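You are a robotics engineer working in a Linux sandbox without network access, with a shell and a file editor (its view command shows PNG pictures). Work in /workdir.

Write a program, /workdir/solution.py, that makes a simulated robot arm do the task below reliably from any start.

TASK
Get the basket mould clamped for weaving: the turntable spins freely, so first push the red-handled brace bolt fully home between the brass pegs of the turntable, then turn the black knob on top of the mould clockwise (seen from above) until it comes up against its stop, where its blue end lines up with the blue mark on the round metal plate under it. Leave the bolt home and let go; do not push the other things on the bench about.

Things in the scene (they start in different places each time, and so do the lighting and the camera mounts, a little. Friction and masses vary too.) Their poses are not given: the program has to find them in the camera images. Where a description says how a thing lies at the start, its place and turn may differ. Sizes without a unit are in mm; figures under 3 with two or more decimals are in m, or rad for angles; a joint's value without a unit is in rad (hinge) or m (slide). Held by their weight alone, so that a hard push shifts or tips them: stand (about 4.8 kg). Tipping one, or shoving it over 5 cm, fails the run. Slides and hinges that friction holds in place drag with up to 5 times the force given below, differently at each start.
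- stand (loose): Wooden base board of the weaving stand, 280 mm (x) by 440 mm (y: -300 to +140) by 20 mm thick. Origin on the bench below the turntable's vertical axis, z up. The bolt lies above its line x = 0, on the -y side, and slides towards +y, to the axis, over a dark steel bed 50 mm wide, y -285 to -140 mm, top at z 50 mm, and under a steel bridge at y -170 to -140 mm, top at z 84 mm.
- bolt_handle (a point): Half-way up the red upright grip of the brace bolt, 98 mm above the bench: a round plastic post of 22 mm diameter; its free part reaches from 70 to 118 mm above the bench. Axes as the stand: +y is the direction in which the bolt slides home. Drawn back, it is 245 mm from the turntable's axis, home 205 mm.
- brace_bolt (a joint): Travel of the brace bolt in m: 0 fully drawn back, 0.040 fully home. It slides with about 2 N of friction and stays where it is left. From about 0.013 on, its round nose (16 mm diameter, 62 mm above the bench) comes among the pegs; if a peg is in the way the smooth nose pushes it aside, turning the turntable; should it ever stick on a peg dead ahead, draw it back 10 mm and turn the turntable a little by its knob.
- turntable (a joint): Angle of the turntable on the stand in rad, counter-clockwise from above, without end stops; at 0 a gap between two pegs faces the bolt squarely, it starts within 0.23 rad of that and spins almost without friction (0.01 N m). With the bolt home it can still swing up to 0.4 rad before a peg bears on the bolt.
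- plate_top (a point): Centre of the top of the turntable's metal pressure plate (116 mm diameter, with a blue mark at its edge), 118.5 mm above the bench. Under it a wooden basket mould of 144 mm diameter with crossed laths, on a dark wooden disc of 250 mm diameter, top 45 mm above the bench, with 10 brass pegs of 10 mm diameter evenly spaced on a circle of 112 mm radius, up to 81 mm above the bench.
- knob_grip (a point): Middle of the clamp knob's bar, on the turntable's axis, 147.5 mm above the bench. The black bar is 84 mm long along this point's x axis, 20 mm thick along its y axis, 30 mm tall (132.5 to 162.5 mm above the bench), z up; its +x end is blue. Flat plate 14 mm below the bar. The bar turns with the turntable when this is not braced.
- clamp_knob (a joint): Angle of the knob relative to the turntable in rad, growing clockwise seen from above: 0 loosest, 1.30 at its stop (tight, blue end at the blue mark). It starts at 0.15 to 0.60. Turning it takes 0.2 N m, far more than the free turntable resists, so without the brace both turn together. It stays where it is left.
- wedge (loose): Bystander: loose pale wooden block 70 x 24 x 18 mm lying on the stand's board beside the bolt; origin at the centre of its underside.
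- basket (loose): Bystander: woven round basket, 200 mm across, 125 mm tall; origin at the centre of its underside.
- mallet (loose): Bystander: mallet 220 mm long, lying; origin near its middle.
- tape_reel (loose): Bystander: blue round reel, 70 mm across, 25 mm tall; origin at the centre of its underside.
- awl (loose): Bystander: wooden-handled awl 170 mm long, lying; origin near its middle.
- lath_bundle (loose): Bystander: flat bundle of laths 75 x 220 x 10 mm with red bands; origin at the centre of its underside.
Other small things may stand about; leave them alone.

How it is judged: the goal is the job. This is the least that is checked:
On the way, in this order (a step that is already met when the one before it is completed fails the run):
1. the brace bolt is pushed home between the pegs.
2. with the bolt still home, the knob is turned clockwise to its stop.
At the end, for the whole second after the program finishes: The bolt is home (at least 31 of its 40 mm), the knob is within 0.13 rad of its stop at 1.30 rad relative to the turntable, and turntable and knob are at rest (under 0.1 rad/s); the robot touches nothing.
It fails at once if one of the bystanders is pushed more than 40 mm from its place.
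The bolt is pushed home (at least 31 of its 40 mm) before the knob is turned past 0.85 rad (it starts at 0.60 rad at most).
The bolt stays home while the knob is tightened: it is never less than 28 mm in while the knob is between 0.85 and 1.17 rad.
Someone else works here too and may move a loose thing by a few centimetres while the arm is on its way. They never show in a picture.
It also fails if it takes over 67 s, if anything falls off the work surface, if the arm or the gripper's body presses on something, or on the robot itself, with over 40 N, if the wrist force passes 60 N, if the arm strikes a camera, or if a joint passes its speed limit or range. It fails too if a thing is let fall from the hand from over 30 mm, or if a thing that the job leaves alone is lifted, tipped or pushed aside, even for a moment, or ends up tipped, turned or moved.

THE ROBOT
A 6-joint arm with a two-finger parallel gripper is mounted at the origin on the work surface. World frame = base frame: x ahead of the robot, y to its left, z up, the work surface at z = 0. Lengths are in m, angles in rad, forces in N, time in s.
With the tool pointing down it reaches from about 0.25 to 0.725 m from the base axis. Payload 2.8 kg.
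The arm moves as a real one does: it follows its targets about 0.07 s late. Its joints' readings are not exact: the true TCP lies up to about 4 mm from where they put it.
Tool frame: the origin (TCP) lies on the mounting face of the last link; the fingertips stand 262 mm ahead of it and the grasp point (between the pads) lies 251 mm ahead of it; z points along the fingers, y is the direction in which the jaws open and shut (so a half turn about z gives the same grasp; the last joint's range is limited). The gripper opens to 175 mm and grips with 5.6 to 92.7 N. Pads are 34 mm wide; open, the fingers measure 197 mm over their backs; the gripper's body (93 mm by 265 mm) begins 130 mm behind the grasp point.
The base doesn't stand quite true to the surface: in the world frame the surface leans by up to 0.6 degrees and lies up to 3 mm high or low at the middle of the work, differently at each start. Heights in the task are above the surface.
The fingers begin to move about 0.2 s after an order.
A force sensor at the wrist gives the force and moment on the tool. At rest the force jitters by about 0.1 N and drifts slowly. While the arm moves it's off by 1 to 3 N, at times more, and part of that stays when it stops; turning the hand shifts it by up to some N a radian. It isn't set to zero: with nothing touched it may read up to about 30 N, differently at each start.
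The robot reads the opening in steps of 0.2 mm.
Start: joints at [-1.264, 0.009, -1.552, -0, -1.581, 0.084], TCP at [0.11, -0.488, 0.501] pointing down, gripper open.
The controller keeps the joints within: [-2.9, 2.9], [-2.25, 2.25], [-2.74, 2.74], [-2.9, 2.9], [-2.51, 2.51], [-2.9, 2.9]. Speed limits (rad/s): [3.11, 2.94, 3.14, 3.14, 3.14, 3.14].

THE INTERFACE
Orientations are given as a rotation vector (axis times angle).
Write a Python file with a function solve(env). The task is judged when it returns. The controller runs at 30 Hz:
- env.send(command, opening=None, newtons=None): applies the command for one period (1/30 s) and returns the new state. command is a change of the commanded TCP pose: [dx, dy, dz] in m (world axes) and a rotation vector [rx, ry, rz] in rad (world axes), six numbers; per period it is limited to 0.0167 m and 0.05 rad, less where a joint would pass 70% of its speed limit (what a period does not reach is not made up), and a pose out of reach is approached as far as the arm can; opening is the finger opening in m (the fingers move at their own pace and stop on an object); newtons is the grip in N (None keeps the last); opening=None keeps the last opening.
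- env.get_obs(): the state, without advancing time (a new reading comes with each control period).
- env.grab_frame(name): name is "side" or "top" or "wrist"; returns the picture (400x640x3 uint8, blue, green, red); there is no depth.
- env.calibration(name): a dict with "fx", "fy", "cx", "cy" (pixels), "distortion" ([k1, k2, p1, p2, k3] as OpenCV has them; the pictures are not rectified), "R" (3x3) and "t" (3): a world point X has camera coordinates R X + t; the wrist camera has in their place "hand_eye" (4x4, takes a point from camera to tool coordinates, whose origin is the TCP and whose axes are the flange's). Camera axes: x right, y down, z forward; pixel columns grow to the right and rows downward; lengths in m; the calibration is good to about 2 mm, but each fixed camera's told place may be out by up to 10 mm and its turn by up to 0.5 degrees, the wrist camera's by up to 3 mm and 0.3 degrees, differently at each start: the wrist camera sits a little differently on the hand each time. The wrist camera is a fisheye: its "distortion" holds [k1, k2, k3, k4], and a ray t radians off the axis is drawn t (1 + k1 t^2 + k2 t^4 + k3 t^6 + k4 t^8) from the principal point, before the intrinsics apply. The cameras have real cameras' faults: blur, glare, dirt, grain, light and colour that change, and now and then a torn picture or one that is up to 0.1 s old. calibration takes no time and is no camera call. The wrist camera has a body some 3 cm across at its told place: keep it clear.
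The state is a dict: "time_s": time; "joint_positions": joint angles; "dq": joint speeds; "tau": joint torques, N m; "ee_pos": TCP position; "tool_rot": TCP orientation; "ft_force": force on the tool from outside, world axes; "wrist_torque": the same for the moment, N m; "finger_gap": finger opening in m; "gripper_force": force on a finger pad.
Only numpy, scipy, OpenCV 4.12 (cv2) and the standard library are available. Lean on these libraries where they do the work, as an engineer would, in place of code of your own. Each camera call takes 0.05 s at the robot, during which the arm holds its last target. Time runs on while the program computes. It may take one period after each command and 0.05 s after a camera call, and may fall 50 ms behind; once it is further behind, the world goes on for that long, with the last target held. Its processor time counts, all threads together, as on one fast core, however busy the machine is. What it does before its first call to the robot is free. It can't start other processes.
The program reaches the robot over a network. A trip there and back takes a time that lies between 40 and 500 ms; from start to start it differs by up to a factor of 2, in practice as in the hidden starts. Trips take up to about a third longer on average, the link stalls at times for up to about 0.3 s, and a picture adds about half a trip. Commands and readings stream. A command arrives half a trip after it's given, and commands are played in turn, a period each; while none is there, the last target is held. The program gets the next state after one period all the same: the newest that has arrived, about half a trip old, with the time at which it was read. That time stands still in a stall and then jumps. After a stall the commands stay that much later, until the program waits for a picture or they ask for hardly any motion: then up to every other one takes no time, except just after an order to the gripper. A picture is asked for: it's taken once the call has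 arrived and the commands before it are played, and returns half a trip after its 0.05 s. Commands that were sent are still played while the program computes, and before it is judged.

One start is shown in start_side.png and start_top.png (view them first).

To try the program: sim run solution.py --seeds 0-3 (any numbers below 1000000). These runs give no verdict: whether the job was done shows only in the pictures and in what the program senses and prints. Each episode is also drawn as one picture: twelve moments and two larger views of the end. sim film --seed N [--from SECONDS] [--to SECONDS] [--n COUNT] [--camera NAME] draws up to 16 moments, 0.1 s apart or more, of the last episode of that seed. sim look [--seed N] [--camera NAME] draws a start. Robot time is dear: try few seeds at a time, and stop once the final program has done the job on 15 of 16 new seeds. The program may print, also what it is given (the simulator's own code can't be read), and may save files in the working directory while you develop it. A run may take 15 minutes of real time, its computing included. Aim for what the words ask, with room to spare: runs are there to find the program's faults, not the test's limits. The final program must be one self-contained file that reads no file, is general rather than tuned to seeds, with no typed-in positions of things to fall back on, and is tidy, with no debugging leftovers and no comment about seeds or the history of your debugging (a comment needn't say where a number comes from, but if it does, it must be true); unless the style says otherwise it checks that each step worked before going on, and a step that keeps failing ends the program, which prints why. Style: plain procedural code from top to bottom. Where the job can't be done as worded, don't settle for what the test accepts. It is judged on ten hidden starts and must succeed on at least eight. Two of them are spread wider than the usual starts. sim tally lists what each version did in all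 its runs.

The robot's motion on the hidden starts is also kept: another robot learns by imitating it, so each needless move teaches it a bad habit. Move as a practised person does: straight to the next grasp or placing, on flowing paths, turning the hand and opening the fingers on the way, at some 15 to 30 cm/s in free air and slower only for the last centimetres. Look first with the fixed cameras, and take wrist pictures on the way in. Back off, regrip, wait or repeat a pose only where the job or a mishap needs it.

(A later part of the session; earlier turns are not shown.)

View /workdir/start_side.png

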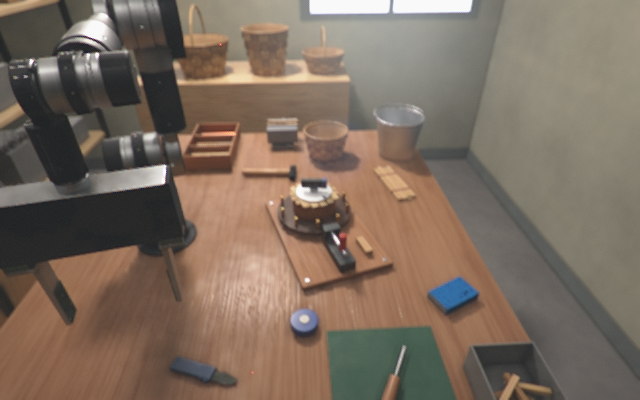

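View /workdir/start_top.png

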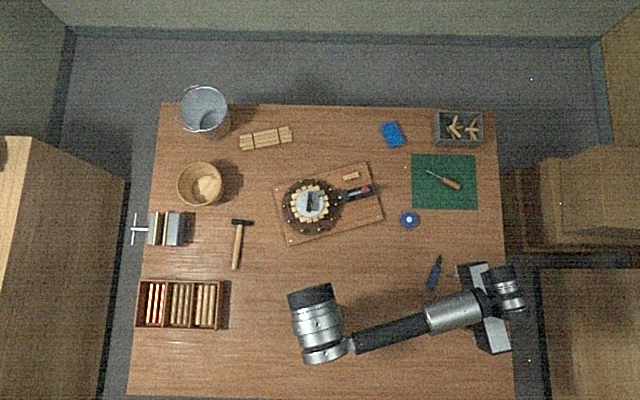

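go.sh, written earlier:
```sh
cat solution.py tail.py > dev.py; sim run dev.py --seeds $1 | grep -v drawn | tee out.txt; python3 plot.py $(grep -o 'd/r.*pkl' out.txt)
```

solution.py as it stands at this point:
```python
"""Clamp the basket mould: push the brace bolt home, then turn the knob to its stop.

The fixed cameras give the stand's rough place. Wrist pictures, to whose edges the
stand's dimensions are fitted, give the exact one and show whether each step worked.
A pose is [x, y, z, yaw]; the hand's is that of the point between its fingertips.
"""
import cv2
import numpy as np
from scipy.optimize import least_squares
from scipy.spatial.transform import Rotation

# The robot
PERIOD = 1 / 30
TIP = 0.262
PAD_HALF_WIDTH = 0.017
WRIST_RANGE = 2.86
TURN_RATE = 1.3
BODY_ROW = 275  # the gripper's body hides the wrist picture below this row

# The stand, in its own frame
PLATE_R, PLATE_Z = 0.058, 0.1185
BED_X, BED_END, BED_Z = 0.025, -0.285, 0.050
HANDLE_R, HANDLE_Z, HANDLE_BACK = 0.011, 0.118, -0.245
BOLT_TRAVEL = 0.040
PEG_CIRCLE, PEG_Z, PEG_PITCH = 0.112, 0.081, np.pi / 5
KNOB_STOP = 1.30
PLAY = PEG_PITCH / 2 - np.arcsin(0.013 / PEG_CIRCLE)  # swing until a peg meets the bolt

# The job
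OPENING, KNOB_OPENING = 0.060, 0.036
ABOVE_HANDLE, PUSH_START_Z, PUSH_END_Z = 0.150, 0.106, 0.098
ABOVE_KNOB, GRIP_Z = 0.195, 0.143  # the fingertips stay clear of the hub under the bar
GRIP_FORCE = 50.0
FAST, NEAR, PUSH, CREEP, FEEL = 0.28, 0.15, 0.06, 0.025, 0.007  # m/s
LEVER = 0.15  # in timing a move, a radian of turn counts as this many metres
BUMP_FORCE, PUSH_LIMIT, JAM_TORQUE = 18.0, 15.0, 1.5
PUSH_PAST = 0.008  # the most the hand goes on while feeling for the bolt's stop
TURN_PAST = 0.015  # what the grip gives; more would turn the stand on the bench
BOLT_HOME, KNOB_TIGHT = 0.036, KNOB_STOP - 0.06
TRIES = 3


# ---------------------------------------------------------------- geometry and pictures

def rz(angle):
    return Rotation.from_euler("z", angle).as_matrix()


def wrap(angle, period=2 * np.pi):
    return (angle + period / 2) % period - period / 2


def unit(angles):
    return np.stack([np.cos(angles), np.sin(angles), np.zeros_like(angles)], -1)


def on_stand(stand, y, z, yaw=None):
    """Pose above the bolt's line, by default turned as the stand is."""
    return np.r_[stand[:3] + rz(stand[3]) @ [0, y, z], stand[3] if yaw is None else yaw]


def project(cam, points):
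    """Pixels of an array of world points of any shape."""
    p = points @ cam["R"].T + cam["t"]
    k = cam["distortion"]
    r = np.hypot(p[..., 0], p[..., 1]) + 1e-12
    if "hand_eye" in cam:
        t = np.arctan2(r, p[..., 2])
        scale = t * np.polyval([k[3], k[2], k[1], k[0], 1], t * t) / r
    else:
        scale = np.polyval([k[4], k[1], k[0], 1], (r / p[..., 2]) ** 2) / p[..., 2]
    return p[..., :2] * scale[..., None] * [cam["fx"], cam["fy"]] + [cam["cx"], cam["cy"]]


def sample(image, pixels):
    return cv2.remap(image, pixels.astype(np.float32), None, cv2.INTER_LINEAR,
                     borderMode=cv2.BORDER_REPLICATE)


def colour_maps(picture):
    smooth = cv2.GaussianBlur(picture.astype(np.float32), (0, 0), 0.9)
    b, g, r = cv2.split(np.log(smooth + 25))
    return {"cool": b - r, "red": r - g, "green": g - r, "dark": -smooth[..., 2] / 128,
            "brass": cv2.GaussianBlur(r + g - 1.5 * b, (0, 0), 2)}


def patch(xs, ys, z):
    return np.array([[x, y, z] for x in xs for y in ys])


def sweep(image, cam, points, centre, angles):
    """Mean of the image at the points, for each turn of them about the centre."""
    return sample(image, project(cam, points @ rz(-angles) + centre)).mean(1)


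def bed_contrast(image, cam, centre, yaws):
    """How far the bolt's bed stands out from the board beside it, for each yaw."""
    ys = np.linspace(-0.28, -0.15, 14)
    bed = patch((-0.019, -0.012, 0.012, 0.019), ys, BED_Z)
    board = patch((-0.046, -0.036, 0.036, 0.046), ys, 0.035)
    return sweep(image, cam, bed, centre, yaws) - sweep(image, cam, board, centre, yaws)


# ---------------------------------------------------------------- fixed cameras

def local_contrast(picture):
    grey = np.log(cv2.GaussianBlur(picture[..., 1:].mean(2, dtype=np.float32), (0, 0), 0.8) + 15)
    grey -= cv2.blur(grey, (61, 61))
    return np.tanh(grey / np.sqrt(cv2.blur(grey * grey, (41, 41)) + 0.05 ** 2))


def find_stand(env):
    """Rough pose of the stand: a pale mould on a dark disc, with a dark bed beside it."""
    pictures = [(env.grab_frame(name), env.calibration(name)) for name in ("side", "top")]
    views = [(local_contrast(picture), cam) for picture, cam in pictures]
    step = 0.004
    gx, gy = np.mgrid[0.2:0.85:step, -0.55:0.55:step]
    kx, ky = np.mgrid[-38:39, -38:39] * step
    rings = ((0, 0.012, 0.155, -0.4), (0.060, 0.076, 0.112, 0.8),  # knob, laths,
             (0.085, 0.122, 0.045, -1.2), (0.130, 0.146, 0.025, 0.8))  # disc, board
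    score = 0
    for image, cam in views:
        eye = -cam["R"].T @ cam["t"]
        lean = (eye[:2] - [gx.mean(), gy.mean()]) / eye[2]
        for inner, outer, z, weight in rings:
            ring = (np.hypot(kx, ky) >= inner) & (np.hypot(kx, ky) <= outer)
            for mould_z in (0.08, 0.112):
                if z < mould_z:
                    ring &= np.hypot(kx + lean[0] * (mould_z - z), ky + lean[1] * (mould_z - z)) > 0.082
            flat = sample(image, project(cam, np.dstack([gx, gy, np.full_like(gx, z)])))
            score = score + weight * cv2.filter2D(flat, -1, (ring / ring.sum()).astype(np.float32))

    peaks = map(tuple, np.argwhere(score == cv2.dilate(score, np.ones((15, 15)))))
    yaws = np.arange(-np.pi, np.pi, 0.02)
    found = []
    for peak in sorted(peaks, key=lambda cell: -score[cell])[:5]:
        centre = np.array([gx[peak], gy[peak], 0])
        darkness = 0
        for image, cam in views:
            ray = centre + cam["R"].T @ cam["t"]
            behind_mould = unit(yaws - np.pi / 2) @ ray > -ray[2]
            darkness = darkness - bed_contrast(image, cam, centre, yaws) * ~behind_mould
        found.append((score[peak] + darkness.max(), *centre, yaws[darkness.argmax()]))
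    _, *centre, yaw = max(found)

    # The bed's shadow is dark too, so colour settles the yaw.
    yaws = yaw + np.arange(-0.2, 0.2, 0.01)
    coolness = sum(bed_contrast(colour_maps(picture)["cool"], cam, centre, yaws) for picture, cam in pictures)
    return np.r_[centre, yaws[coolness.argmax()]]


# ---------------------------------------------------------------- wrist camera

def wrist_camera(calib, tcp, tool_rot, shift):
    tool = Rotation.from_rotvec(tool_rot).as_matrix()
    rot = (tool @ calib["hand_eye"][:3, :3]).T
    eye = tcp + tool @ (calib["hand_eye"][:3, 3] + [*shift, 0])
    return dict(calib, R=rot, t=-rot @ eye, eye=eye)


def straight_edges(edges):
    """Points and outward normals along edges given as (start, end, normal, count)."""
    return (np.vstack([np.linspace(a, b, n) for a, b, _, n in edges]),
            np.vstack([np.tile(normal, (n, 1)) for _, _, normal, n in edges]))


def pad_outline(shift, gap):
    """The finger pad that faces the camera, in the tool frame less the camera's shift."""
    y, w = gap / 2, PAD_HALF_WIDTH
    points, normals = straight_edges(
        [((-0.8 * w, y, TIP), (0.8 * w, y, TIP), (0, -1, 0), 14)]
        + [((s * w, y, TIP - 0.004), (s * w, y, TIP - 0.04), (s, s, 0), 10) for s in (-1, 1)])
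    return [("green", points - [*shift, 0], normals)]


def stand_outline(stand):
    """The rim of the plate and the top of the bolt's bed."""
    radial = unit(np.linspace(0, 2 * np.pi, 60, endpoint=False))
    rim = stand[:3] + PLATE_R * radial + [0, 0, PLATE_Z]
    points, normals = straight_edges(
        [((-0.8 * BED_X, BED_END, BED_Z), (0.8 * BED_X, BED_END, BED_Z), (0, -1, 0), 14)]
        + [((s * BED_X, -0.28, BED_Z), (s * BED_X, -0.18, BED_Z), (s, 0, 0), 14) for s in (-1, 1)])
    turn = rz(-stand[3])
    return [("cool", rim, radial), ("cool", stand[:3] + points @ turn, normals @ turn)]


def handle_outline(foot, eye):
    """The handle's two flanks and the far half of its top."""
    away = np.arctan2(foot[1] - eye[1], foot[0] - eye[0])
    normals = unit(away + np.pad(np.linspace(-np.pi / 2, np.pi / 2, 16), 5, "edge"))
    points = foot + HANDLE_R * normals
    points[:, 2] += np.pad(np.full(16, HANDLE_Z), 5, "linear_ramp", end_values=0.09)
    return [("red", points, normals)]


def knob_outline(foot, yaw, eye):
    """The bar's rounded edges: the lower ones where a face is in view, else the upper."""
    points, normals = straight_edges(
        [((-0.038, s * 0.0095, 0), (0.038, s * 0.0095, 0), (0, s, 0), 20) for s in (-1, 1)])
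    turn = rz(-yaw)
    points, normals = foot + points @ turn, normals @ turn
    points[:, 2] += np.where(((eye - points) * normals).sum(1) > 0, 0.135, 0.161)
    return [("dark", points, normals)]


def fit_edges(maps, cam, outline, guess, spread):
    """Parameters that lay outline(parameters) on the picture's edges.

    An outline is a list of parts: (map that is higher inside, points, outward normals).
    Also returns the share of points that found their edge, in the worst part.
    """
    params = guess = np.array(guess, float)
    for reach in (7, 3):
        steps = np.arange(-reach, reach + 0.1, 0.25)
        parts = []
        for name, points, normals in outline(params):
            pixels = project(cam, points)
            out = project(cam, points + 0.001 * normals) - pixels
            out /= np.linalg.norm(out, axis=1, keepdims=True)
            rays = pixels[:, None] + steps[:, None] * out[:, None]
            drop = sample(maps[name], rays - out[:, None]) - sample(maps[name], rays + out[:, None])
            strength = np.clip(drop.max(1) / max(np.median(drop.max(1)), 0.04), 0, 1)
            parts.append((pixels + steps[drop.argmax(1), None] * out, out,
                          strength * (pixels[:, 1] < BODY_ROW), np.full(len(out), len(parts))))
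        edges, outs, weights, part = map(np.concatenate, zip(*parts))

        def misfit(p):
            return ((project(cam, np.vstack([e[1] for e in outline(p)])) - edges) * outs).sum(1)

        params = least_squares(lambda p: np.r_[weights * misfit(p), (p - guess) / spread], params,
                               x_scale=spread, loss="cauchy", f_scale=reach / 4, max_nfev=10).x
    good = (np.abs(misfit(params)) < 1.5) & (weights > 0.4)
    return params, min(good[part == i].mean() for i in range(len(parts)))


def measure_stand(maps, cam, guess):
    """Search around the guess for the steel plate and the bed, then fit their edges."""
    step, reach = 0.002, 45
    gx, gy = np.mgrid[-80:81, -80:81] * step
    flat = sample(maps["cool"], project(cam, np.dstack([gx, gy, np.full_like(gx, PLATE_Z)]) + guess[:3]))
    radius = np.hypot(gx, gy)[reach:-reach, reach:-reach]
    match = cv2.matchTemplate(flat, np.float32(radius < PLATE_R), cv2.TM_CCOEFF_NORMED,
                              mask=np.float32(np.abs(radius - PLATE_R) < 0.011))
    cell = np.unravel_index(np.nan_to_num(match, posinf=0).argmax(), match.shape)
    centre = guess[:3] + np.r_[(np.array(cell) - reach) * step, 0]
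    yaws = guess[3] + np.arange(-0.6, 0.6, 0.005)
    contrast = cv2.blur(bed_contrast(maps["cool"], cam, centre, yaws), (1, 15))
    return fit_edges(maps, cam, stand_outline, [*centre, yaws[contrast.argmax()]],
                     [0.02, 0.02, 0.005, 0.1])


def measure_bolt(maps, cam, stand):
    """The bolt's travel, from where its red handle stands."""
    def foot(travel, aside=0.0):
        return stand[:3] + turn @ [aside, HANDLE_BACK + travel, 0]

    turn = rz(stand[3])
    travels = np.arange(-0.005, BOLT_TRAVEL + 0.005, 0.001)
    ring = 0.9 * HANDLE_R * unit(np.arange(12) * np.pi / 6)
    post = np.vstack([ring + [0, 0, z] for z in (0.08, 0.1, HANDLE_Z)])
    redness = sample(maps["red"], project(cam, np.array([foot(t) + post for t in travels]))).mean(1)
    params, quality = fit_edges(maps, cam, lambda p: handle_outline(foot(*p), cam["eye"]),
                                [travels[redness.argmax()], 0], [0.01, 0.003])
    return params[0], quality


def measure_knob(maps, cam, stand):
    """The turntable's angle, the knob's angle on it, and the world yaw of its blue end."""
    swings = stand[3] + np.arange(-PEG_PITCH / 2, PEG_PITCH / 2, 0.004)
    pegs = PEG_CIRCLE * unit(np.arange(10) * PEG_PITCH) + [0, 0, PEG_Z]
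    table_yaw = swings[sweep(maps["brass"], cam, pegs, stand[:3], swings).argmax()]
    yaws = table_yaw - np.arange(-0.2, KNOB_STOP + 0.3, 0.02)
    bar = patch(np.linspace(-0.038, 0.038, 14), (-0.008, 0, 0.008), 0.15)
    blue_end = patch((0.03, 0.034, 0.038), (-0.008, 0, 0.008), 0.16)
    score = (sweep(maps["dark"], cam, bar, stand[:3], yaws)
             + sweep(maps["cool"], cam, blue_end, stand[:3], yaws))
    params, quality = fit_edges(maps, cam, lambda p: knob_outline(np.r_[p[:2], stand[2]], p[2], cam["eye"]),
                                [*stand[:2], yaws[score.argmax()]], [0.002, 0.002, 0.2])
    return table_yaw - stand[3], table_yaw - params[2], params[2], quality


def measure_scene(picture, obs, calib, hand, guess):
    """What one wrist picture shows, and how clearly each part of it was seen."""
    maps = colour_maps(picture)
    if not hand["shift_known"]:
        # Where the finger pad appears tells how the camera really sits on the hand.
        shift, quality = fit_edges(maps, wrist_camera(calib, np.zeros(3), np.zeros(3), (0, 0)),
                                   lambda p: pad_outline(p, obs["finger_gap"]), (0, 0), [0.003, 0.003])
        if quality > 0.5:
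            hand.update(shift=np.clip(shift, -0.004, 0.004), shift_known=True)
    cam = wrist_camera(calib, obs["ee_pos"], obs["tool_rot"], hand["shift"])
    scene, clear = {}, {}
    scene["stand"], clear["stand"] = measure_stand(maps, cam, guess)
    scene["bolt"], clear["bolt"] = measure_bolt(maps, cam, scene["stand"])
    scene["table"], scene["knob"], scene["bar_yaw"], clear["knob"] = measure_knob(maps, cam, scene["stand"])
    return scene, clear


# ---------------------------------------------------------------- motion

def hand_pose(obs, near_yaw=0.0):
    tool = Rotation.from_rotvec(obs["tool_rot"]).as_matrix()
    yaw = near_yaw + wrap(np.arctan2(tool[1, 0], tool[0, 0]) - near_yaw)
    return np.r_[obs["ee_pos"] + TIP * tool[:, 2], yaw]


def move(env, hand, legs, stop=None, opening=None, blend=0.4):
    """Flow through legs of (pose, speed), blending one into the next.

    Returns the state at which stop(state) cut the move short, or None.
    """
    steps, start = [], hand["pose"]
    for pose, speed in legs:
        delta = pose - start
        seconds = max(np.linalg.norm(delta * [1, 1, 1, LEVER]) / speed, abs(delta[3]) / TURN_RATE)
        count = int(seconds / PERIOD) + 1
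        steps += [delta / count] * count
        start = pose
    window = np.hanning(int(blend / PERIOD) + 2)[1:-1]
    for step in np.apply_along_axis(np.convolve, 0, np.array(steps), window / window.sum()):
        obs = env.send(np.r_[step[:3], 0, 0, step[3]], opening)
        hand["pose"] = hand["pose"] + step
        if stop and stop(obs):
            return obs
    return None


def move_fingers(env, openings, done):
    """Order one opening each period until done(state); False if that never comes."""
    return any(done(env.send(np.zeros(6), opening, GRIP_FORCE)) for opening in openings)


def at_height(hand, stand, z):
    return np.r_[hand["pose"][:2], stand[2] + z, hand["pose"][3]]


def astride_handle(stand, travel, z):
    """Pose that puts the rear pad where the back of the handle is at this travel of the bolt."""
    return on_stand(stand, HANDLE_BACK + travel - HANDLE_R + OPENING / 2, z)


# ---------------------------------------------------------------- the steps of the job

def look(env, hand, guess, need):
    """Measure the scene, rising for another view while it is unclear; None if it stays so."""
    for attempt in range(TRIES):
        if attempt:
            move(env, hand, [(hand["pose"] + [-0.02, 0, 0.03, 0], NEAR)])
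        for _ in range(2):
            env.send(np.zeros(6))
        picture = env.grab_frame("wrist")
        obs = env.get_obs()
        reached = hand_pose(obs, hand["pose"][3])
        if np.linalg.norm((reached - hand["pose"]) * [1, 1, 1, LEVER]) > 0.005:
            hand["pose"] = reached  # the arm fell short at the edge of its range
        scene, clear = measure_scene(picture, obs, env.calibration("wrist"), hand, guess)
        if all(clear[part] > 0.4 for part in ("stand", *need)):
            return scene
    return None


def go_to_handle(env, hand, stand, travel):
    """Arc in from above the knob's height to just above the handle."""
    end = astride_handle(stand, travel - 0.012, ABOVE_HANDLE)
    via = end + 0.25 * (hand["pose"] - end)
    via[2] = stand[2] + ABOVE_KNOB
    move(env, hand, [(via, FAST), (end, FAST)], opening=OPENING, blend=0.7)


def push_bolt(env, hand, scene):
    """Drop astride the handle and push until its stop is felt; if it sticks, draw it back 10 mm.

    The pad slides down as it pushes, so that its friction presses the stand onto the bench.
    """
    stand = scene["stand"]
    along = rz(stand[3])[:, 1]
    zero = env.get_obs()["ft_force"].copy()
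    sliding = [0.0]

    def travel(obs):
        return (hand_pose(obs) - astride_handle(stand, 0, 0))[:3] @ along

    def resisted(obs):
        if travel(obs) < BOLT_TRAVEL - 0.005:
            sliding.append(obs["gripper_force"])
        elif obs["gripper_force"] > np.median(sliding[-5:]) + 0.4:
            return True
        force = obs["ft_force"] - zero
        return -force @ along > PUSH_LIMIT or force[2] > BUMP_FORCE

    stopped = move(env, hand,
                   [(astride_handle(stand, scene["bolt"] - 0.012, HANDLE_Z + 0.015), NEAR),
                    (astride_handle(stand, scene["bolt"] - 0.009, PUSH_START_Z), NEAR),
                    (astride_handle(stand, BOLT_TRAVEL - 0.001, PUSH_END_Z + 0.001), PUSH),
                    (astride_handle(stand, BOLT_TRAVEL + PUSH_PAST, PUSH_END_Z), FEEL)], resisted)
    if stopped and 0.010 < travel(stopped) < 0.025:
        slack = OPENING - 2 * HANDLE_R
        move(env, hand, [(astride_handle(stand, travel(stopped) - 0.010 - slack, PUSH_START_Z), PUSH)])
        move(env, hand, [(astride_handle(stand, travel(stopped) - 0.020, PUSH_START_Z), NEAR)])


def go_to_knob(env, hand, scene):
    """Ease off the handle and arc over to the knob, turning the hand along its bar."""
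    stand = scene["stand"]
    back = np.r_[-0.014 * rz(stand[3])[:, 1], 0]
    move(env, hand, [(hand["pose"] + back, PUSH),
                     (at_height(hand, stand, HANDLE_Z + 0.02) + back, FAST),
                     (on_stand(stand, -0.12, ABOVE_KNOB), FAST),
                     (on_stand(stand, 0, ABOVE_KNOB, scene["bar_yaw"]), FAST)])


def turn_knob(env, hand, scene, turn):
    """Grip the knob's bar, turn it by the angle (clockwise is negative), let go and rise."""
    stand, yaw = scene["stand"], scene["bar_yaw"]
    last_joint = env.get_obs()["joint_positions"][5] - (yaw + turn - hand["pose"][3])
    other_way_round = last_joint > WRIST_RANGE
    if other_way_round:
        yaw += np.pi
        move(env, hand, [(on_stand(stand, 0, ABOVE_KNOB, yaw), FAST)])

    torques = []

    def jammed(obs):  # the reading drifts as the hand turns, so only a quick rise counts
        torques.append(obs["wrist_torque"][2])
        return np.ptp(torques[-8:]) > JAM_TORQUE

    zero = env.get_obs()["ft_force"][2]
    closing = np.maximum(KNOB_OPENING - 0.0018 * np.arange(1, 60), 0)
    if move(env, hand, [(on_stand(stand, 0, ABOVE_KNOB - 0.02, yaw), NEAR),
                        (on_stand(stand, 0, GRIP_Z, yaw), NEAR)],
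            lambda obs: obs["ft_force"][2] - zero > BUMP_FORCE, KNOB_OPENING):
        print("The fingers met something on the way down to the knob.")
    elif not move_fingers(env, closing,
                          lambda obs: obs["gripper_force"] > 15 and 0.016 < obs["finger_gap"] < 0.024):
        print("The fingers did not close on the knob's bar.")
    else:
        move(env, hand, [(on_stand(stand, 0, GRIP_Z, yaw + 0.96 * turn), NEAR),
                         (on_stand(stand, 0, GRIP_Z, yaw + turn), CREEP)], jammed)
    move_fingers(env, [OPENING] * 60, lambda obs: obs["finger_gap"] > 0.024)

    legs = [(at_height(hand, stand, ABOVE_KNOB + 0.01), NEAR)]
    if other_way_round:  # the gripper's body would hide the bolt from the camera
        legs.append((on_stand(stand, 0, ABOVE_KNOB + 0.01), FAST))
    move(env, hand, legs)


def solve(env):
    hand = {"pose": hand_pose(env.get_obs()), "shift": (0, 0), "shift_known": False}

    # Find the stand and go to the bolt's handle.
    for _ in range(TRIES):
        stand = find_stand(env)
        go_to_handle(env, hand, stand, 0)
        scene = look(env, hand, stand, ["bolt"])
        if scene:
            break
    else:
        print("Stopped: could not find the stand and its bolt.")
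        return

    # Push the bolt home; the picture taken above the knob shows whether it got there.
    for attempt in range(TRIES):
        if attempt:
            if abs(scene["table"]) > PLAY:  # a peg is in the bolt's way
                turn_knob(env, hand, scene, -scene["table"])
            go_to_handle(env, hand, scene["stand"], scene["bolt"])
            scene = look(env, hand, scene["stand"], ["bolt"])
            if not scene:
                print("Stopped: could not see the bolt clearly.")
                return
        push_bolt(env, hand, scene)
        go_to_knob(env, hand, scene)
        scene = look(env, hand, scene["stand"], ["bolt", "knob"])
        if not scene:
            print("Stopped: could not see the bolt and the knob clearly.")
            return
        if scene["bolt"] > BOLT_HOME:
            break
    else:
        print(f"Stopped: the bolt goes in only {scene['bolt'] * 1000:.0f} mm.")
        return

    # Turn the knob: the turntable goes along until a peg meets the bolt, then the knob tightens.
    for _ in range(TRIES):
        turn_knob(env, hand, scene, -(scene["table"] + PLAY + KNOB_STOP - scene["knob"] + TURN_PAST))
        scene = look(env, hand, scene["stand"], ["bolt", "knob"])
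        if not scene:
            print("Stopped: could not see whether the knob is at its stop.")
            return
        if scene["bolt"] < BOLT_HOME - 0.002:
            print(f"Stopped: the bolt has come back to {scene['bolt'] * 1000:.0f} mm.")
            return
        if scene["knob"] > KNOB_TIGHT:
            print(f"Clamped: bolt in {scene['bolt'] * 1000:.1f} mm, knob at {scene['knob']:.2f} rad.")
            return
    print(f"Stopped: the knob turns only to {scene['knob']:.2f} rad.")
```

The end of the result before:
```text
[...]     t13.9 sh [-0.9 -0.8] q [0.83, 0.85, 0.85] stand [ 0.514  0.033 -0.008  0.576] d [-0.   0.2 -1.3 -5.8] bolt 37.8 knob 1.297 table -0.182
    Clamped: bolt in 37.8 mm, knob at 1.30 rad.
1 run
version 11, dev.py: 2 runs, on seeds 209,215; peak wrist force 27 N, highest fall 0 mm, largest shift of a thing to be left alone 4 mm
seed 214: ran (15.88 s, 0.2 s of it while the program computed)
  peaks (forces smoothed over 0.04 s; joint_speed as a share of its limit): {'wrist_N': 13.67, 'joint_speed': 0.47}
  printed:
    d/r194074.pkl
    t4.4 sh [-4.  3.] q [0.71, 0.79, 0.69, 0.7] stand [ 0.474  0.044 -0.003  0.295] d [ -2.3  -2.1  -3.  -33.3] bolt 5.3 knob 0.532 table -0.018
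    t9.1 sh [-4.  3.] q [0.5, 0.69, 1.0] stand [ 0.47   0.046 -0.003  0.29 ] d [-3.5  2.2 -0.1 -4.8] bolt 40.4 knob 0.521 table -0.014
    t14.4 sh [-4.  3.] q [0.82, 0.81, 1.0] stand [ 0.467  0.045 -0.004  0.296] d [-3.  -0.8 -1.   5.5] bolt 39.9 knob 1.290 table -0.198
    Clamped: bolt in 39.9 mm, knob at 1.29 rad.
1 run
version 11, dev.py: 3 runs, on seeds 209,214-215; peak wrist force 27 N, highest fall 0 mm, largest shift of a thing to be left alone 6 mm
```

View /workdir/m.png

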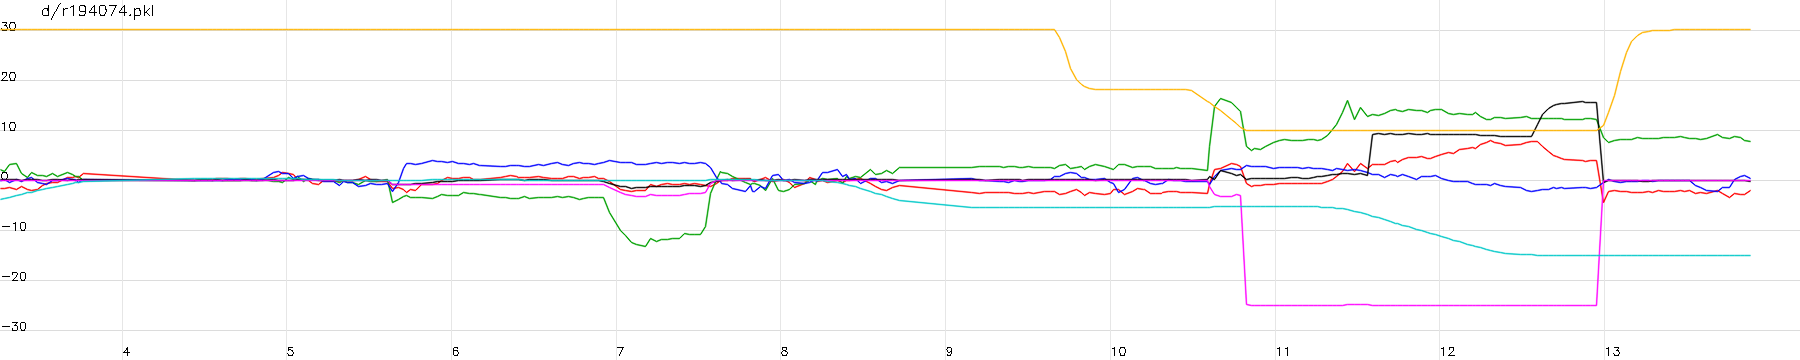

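```bash
cd /workdir; cat > off3.py <<'E'
import glob,pickle,cv2,numpy as np
from solution import *
z=[]
for f in sorted(glob.glob('d/r*')):
    D=pickle.load(open(f,'rb')); n,im,o=D['pics'][2]
    cam=wrist_camera(D['cal']['wrist'],np.zeros(3),np.zeros(3),(0,0))
    s,q=fit_edges(colour_maps(im),cam,lambda p:pad_outline(p,o['finger_gap']),(0,0),[.003,.003])
    v=cv2.resize(im[210:285,280:410],None,fx=4,fy=4,interpolation=cv2.INTER_CUBIC)
    for u in project(cam,pad_outline(s,o['finger_gap'])[0][1]): cv2.circle(v,tuple(((u-[280,210])*4+1.5).round().astype(int).tolist()),1,(255,0,255),-1)
    cv2.putText(v,'%s %s %.2f'%(f,(s*1e3).round(1),q),(5,15),0,.55,(0,255,255),2); z.append(v)
z+=[z[0]*0]*(-len(z)%3)
cv2.imwrite('m.png',np.vstack([np.hstack(z[i:i+3]) for i in range(0,len(z),3)]))
E
python3 off3.py
```

View /workdir/m.png

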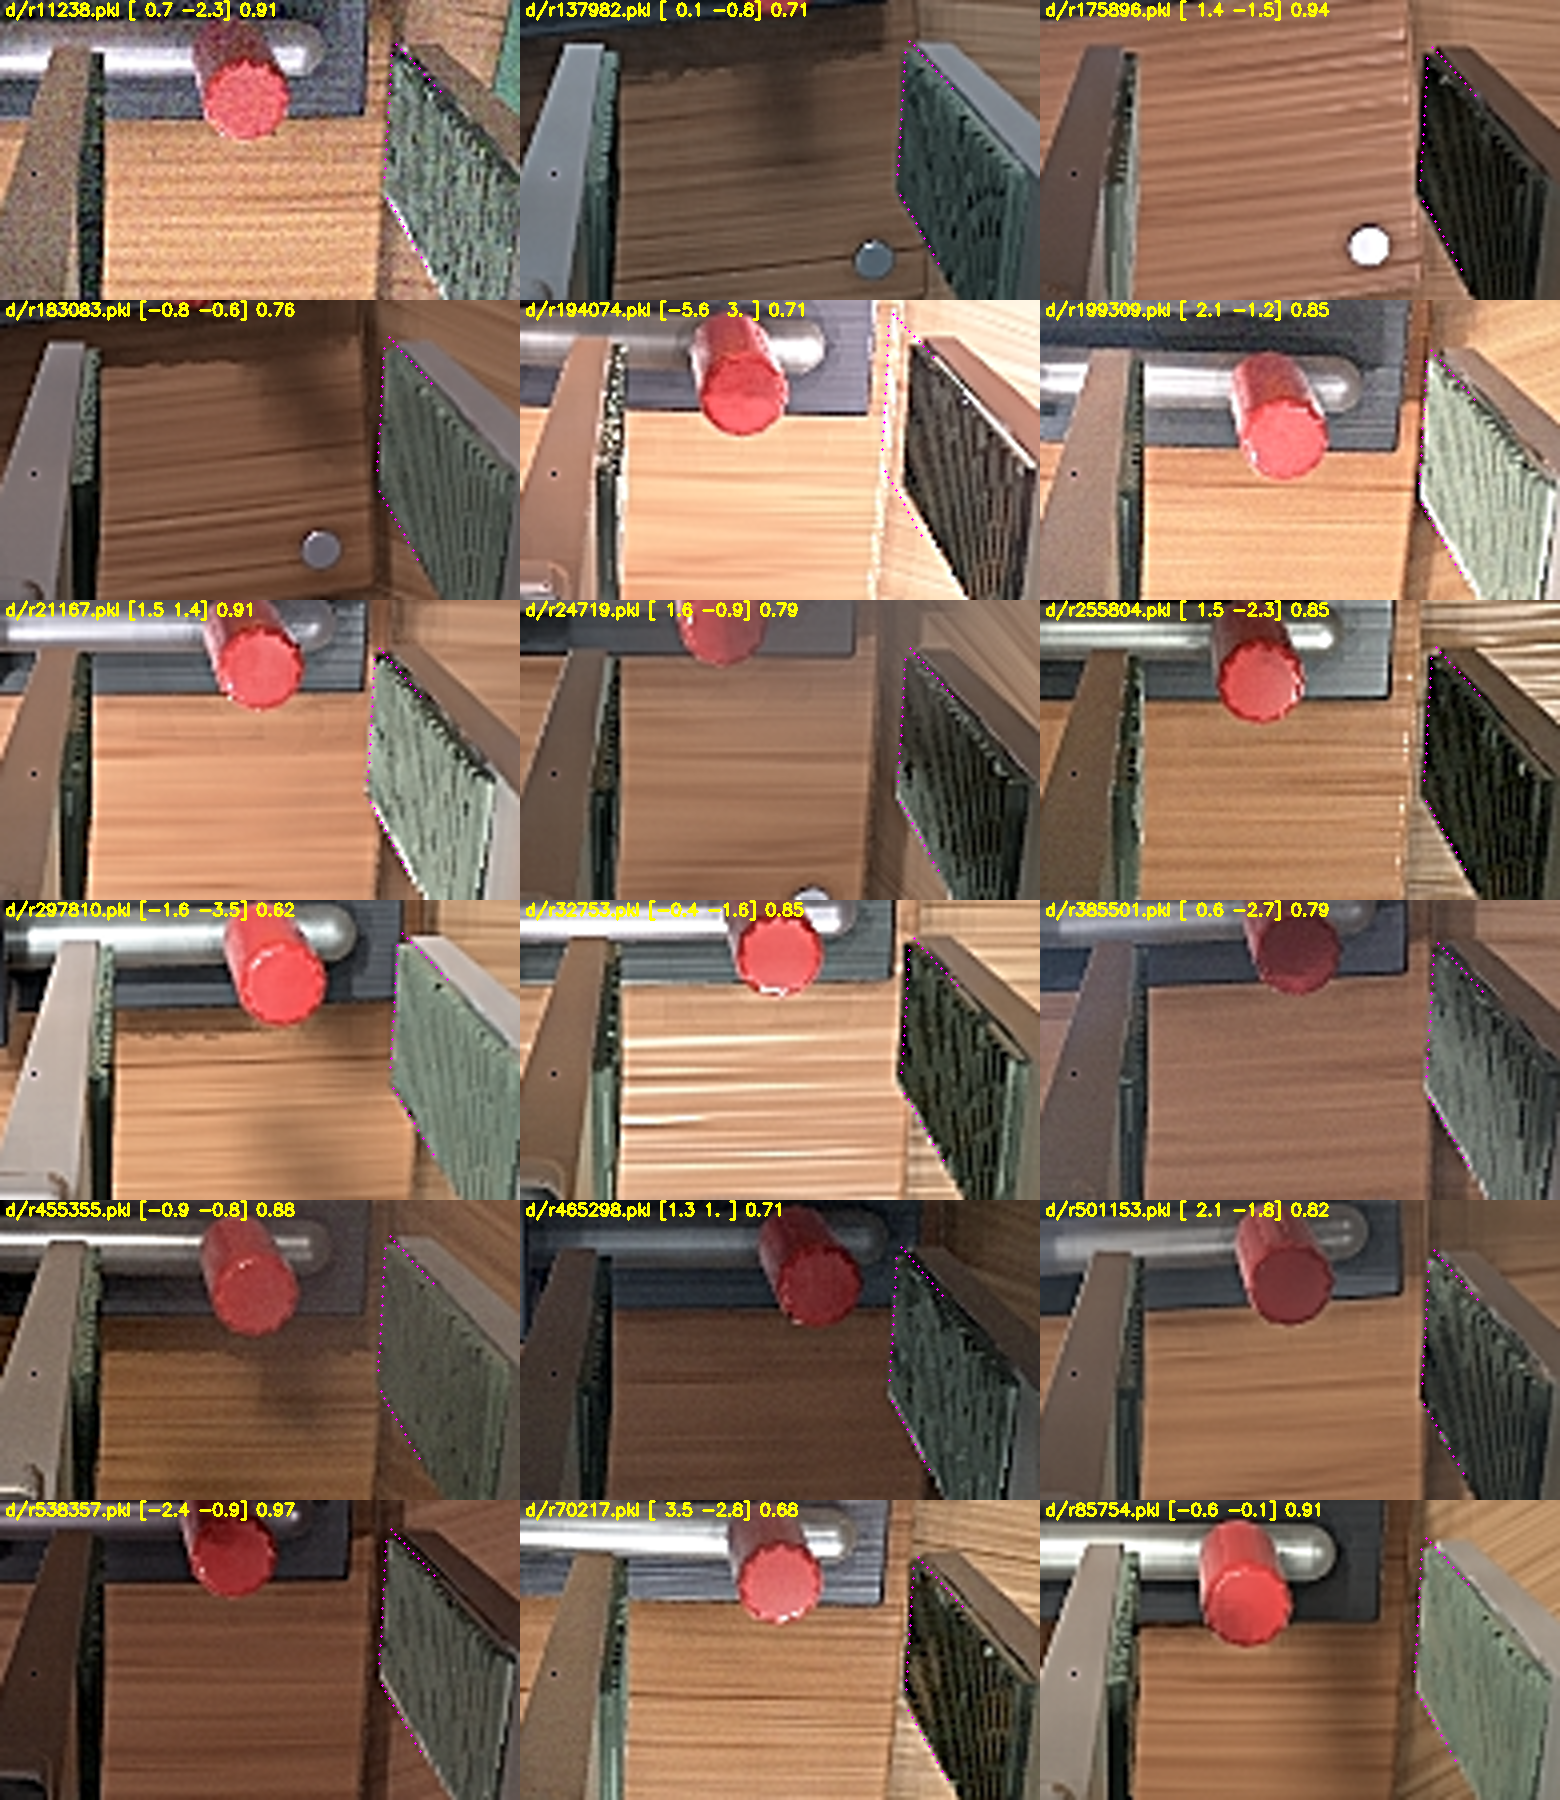

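```bash
cd /workdir; cat > off4.py <<'E'
import glob,pickle,cv2,numpy as np
from solution import *
for f in sorted(glob.glob('d/r*')):
    D=pickle.load(open(f,'rb')); n,im,o=D['pics'][2]
    cam=wrist_camera(D['cal']['wrist'],np.zeros(3),np.zeros(3),(0,0)); out=[]
    for k in (0,.1,.15,.25):
        m=colour_maps(im); m['green']=m['green']+k*m['dark']
        s,q=fit_edges(m,cam,lambda p:pad_outline(p,o['finger_gap']),(0,0),[.003,.003]); out.append('%5.1f %5.1f (%.2f)'%(*s*1e3,q))
    print(f.ljust(15),' | '.join(out))
E
python3 off4.py
```

```text
d/r11238.pkl      0.7  -2.3 (0.91) |   0.1  -2.2 (0.88) |   0.1  -2.1 (0.88) |  -0.4  -2.1 (0.91)
d/r137982.pkl     0.1  -0.8 (0.71) |   0.3  -0.7 (0.71) |   0.2  -0.6 (0.74) |   0.1  -0.6 (0.82)
d/r175896.pkl     1.4  -1.5 (0.94) |   1.1  -1.1 (0.94) |   1.2  -1.1 (0.94) |   1.0  -0.8 (0.85)
d/r183083.pkl    -0.8  -0.6 (0.76) |  -1.0  -0.5 (0.85) |  -0.9  -0.6 (0.91) |  -1.2  -0.5 (0.91)
d/r194074.pkl    -5.6   3.0 (0.71) |  -1.9  -2.1 (0.85) |  -1.8  -2.2 (0.91) |  -1.4  -2.0 (0.94)
d/r199309.pkl     2.1  -1.2 (0.85) |   1.7  -1.2 (0.88) |   1.3  -1.0 (0.91) |   0.2  -0.7 (0.79)
d/r21167.pkl      1.5   1.4 (0.91) |   1.1   1.5 (0.91) |   0.8   1.4 (0.94) |   0.3   1.3 (0.85)
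d/r24719.pkl      1.6  -0.9 (0.79) |   1.2  -1.0 (0.88) |   1.0  -1.0 (0.88) |   0.4  -1.1 (0.85)
d/r255804.pkl     1.5  -2.3 (0.85) |   1.4  -2.1 (0.88) |   1.3  -1.9 (0.88) |   1.1  -1.7 (0.82)
d/r297810.pkl    -1.6  -3.5 (0.62) |  -1.5  -3.5 (0.79) |  -1.6  -3.5 (0.79) |  -1.6  -3.5 (0.79)
d/r32753.pkl     -0.4  -1.6 (0.85) |  -1.2  -1.1 (0.82) |  -1.5  -1.1 (0.85) |  -1.7  -1.0 (0.85)
d/r385501.pkl     0.6  -2.7 (0.79) |  -0.1  -2.6 (0.88) |  -0.7  -2.4 (0.82) |  -1.4  -2.4 (0.82)
d/r455355.pkl    -0.9  -0.8 (0.88) |  -1.0  -0.7 (0.91) |  -0.9  -0.8 (0.94) |  -1.2  -0.6 (0.94)
d/r465298.pkl     1.3   1.0 (0.71) |   1.2   0.9 (0.74) |   1.0   0.8 (0.74) |   0.3   0.9 (0.71)
d/r501153.pkl     2.1  -1.8 (0.82) |   2.2  -1.8 (0.91) |   2.0  -1.8 (0.91) |   1.9  -1.7 (0.94)
d/r538357.pkl    -2.4  -0.9 (0.97) |  -3.0  -0.9 (0.91) |  -3.3  -0.9 (0.91) |  -4.3  -0.7 (0.88)
d/r70217.pkl      3.5  -2.8 (0.68) |   2.4  -2.4 (0.74) |   1.9  -2.3 (0.76) |   1.9  -2.3 (0.74)
d/r85754.pkl     -0.6  -0.1 (0.91) |  -0.9   0.0 (0.97) |  -1.1   0.2 (0.97) |  -1.7   0.5 (0.91)
```

```bash
cd /workdir; python3 - <<'E'
s=open('solution.py').read()
def rep(a,b):
    global s
    assert s.count(a)==1,a
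    s=s.replace(a,b)
rep('''    return {"cool": b - r, "red": r - g, "green": g - r, "dark": -smooth[..., 2] / 128,''','''    dark = -smooth[..., 2] / 128
    return {"cool": b - r, "red": r - g, "dark": dark, "dark green": g - r + 0.12 * dark,''')
rep('[("green", points','[("dark green", points')
open('solution.py','w').write(s)
E
sim run solution.py --seeds 214 | grep -v -e drawn -e printed; sim tally | tail -1; sim run solution.py --seeds 300-307 | grep -v -e drawn -e printed; sim tally | tail -1
```

```text
seed 214: ran (15.25 s, 0.21 s of it while the program computed)
  peaks (forces smoothed over 0.04 s; joint_speed as a share of its limit): {'wrist_N': 14.6, 'joint_speed': 0.47}
    Clamped: bolt in 39.3 mm, knob at 1.29 rad.
1 run
version 12, solution.py as it stands: 1 runs, on seeds 214; peak wrist force 15 N, highest fall 0 mm, largest shift of a thing to be left alone 3 mm
seed 300: ran (13.76 s, 0.1 s of it while the program computed)
  peaks (forces smoothed over 0.04 s; joint_speed as a share of its limit): {'wrist_N': 15.56, 'joint_speed': 0.4}
    Clamped: bolt in 39.5 mm, knob at 1.29 rad.
seed 301: ran (13.57 s, 0.1 s of it while the program computed)
  peaks (forces smoothed over 0.04 s; joint_speed as a share of its limit): {'wrist_N': 14.3, 'joint_speed': 0.39}
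    Clamped: bolt in 40.1 mm, knob at 1.29 rad.
seed 302: ran (14.72 s, 0.14 s of it while the program computed)
  peaks (forces smoothed over 0.04 s; joint_speed as a share of its limit): {'wrist_N': 14.62, 'joint_speed': 0.37}
    Clamped: bolt in 38.8 mm, knob at 1.30 rad.
seed 303: ran (14.63 s, 0.14 s of it while the program computed)
  peaks (forces smoothed over 0.04 s; joint_speed as a share of its limit): {'wrist_N': 23.27, 'joint_speed': 0.32}
    Clamped: bolt in 39.6 mm, knob at 1.30 rad.
seed 304: ran (14.94 s, 0.14 s of it while the program computed)
  peaks (forces smoothed over 0.04 s; joint_speed as a share of its limit): {'wrist_N': 14.77, 'joint_speed': 0.49}
    Clamped: bolt in 39.0 mm, knob at 1.30 rad.
seed 305: ran (15.02 s, 0.21 s of it while the program computed)
  peaks (forces smoothed over 0.04 s; joint_speed as a share of its limit): {'wrist_N': 20.27, 'joint_speed': 0.49}
    Clamped: bolt in 39.3 mm, knob at 1.29 rad.
seed 306: ran (14.21 s, 0.14 s of it while the program computed)
  peaks (forces smoothed over 0.04 s; joint_speed as a share of its limit): {'wrist_N': 21.85, 'joint_speed': 0.38}
    Clamped: bolt in 39.8 mm, knob at 1.30 rad.
seed 307: ran (14.98 s, 0.15 s of it while the program computed)
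  peaks (forces smoothed over 0.04 s; joint_speed as a share of its limit): {'wrist_N': 16.39, 'joint_speed': 0.35}
    Clamped: bolt in 39.5 mm, knob at 1.29 rad.
8 run
version 12, solution.py as it stands: 9 runs, on seeds 214,300-307; peak wrist force 23 N, highest fall 0 mm, largest shift of a thing to be left alone 3 mm
```

```bash
cd /workdir; sim run solution.py --seeds 308-315 | grep -v -e drawn -e printed; sim tally; python3 - <<'E'
import glob,cv2,numpy as np
im=[cv2.resize(cv2.imread(glob.glob('pics/film_*_%d.png'%s)[0])[745:955,205:415],None,fx=1.5,fy=1.5,interpolation=cv2.INTER_CUBIC) for s in range(300,316)]
cv2.imwrite('m.png',np.vstack([np.hstack(im[i:i+4]) for i in range(0,16,4)]))
E
```

View /workdir/m.png

```text
seed 308: ran (15.76 s, 0.15 s of it while the program computed)
  peaks (forces smoothed over 0.04 s; joint_speed as a share of its limit): {'wrist_N': 11.75, 'joint_speed': 0.37}
    Clamped: bolt in 39.9 mm, knob at 1.30 rad.
seed 309: ran (14.05 s, 0.21 s of it while the program computed)
  peaks (forces smoothed over 0.04 s; joint_speed as a share of its limit): {'wrist_N': 17.16, 'joint_speed': 0.47}
    Clamped: bolt in 38.9 mm, knob at 1.30 rad.
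seed 310: ran (16.38 s, 0.15 s of it while the program computed)
  peaks (forces smoothed over 0.04 s; joint_speed as a share of its limit): {'wrist_N': 18.07, 'joint_speed': 0.35}
    Clamped: bolt in 39.3 mm, knob at 1.30 rad.
seed 311: ran (15.36 s, 0.2 s of it while the program computed)
  peaks (forces smoothed over 0.04 s; joint_speed as a share of its limit): {'wrist_N': 18.68, 'joint_speed': 0.51}
    Clamped: bolt in 41.5 mm, knob at 1.30 rad.
seed 312: ran (14.85 s, 0.09 s of it while the program computed)
  peaks (forces smoothed over 0.04 s; joint_speed as a share of its limit): {'wrist_N': 23.98, 'joint_speed': 0.32}
    Clamped: bolt in 40.0 mm, knob at 1.30 rad.
seed 313: ran (15.85 s, 0.16 s of it while the program computed)
  peaks (forces smoothed over 0.04 s; joint_speed as a share of its limit): {'wrist_N': 15.25, 'joint_speed': 0.32}
    Clamped: bolt in 39.9 mm, knob at 1.30 rad.
seed 314: ran (15.87 s, 0.54 s of it while the program computed)
  peaks (forces smoothed over 0.04 s; joint_speed as a share of its limit): {'wrist_N': 1.78, 'joint_speed': 0.27}
    Stopped: could not find the stand and its bolt.
seed 315: ran (15.64 s, 0.1 s of it while the program computed)
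  peaks (forces smoothed over 0.04 s; joint_speed as a share of its limit): {'wrist_N': 17.49, 'joint_speed': 0.31}
    Clamped: bolt in 40.6 mm, knob at 1.29 rad.
8 run
version 1, probe.py: 2 runs, on seeds 0-1; peak wrist force 0 N, highest fall 0 mm, largest shift of a thing to be left alone 0 mm
version 2, probe.py: 4 runs, on seeds 8-11; peak wrist force 8 N, highest fall 0 mm, largest shift of a thing to be left alone 0 mm
version 3, dev.py: 4 runs, on seeds 0-3; peak wrist force 22 N, highest fall 0 mm, largest shift of a thing to be left alone 12 mm
version 4, dev.py: 6 runs, on seeds 4-9; peak wrist force 22 N, highest fall 0 mm, largest shift of a thing to be left alone 0 mm
version 5, f1.py: 1 runs, on seeds 10; peak wrist force 15 N, highest fall 0 mm, largest shift of a thing to be left alone 2 mm
version 6, f2.py: 1 runs, on seeds 11; peak wrist force 23 N, highest fall 0 mm, largest shift of a thing to be left alone 7 mm
version 7, solution.py: 8 runs, on seeds 100-107; peak wrist force 18 N, highest fall 0 mm, largest shift of a thing to be left alone 2 mm
version 8, dev.py: 2 runs, on seeds 100,105; peak wrist force 14 N, highest fall 0 mm, largest shift of a thing to be left alone 2 mm
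version 9, dev.py: 3 runs, on seeds 100-101,105; peak wrist force 18 N, highest fall 0 mm, largest shift of a thing to be left alone 2 mm
version 10, solution.py: 16 runs, on seeds 200-215; peak wrist force 27 N, highest fall 0 mm, largest shift of a thing to be left alone 7 mm
version 11, dev.py: 3 runs, on seeds 209,214-215; peak wrist force 27 N, highest fall 0 mm, largest shift of a thing to be left alone 6 mm
version 12, solution.py as it stands: 17 runs, on seeds 214,300-315; peak wrist force 24 N, highest fall 0 mm, largest shift of a thing to be left alone 3 mm
```

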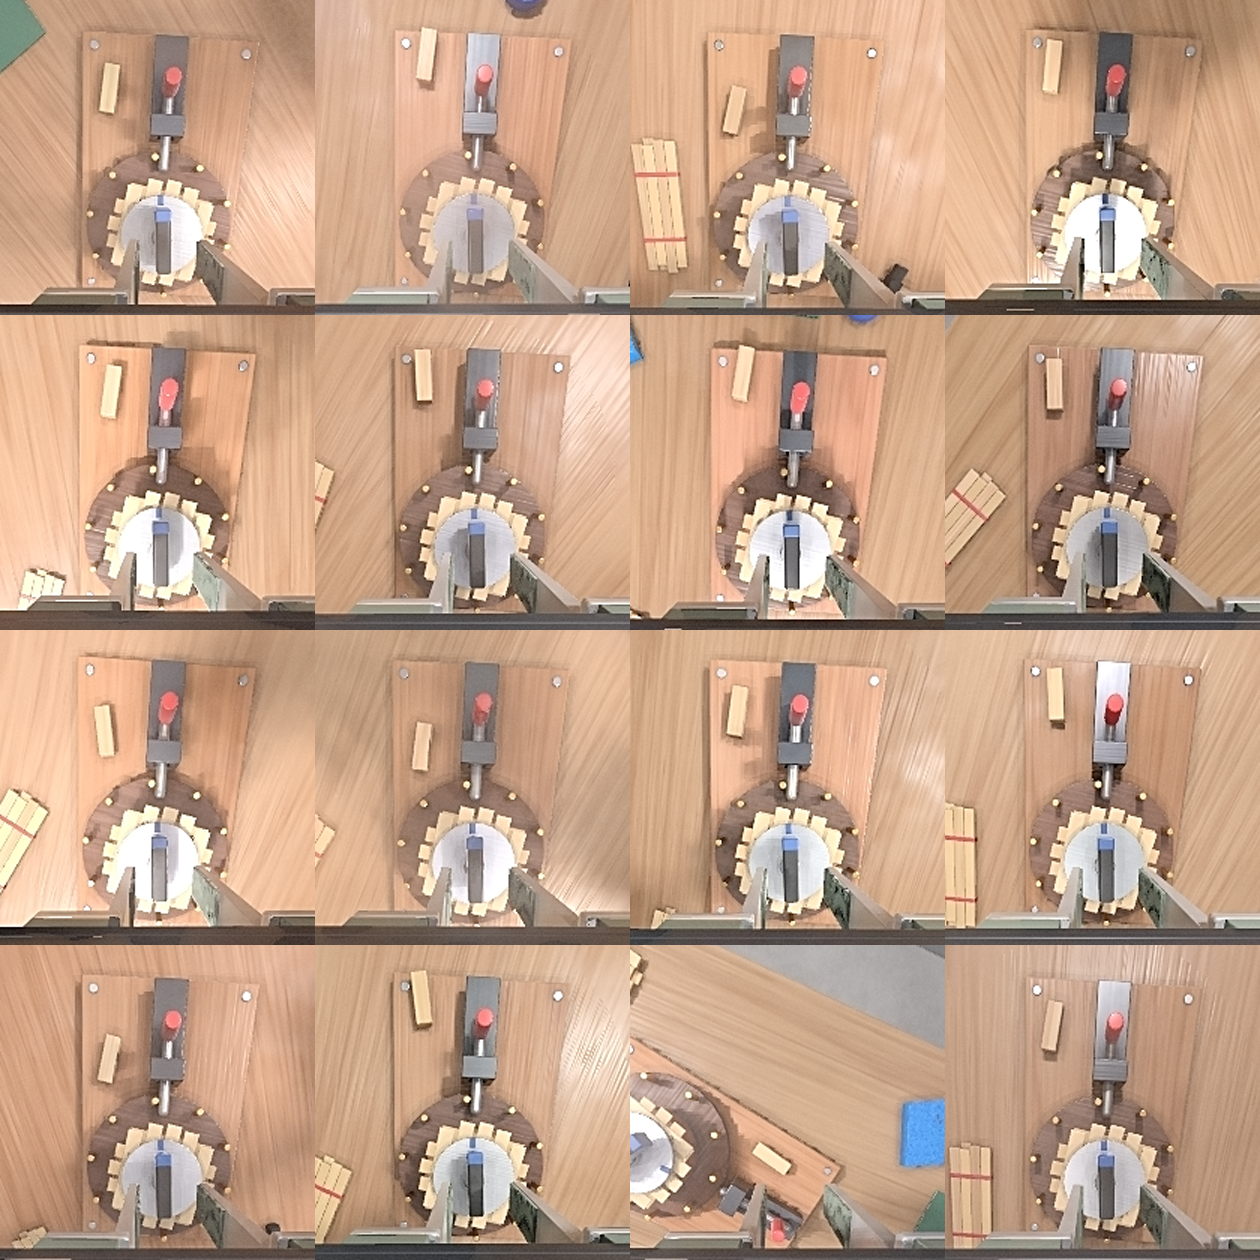

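```bash
cd /workdir; a=$(sim film --seed 314 --camera wrist --from 3 --to 15 --n 12 | grep -o '/workdir.*png'); cp $a f.png; t=$(sim look --seed 314 --camera top | grep -o '/workdir.*png'); s=$(sim look --seed 314 --camera side | grep -o '/workdir.*png'); w=$(sim look --seed 314 --camera wrist | grep -o '/workdir.*png'); python3 -c "
import cv2,numpy as np
cv2.imwrite('m.png',np.hstack([cv2.imread(f) for f in ('$t','$s','$w')]))"
```

View /workdir/f.png

View /workdir/m.png

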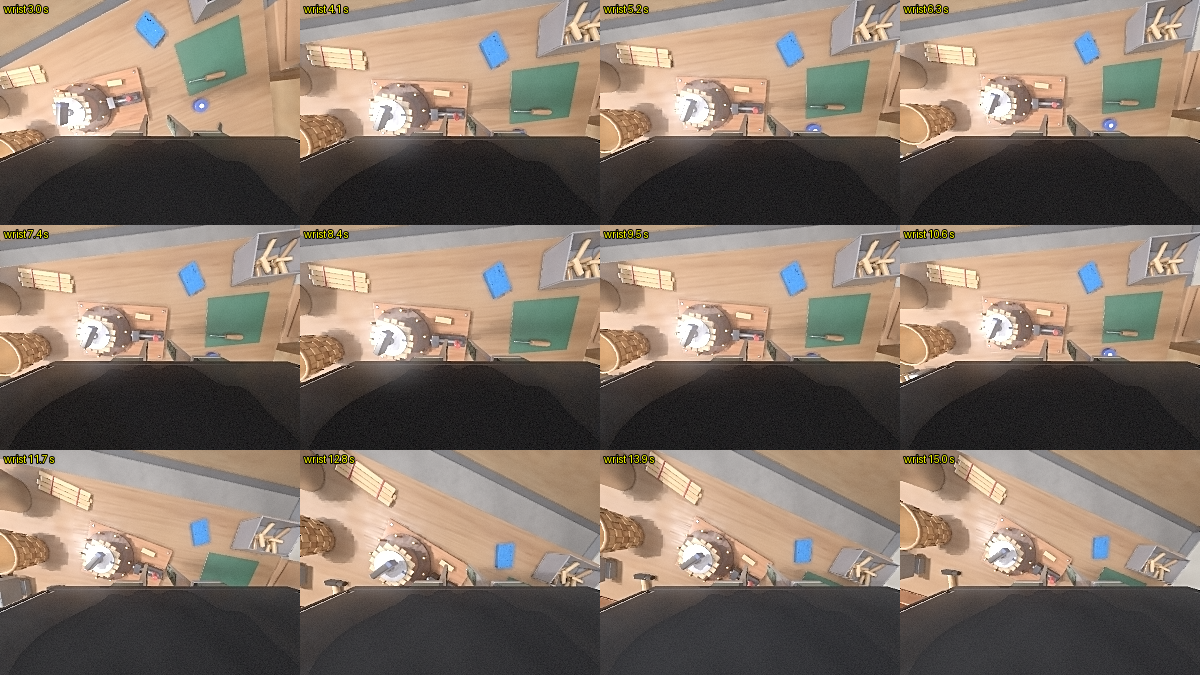

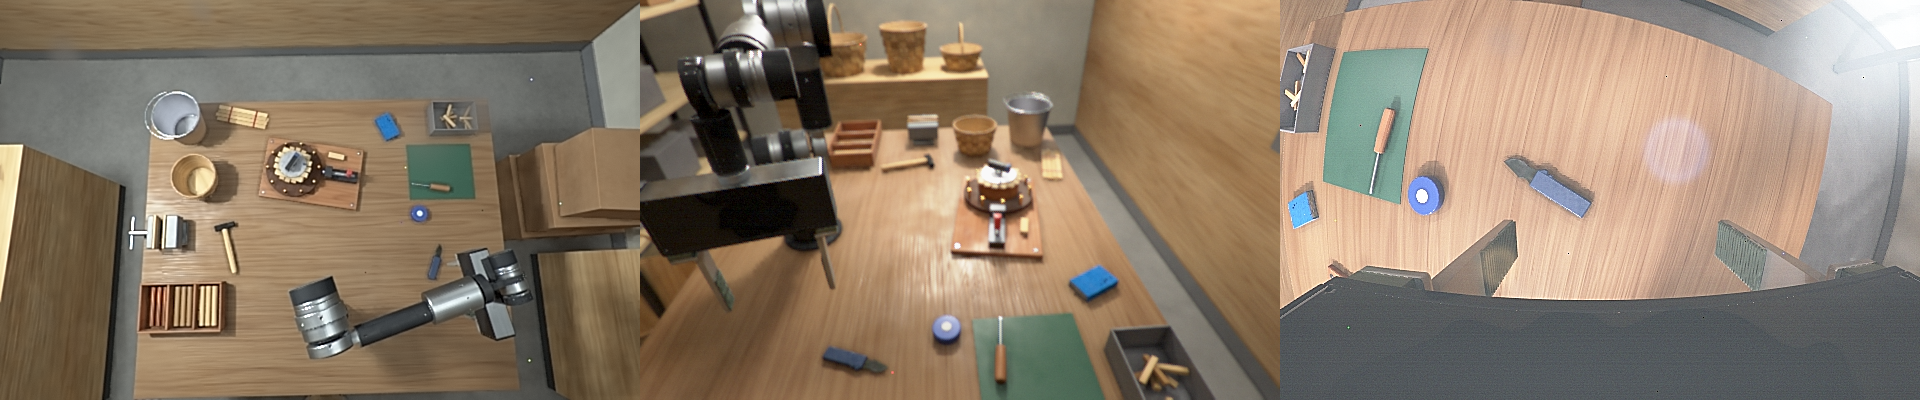

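```bash
cd /workdir; rm -rf d __pycache__ an.py coarse.py dev.py ed.py f1.py f2.py fine.py go.sh off.py off2.py off3.py off4.py out.txt plot.py probe.py t1.py t2.py tail.py f.png m.png m2.png; ls; sim tally | tail -1
```

```text
pics
solution.py
start_side.png
start_top.png
version 12, solution.py as it stands: 17 runs, on seeds 214,300-315; peak wrist force 24 N, highest fall 0 mm, largest shift of a thing to be left alone 3 mm
```

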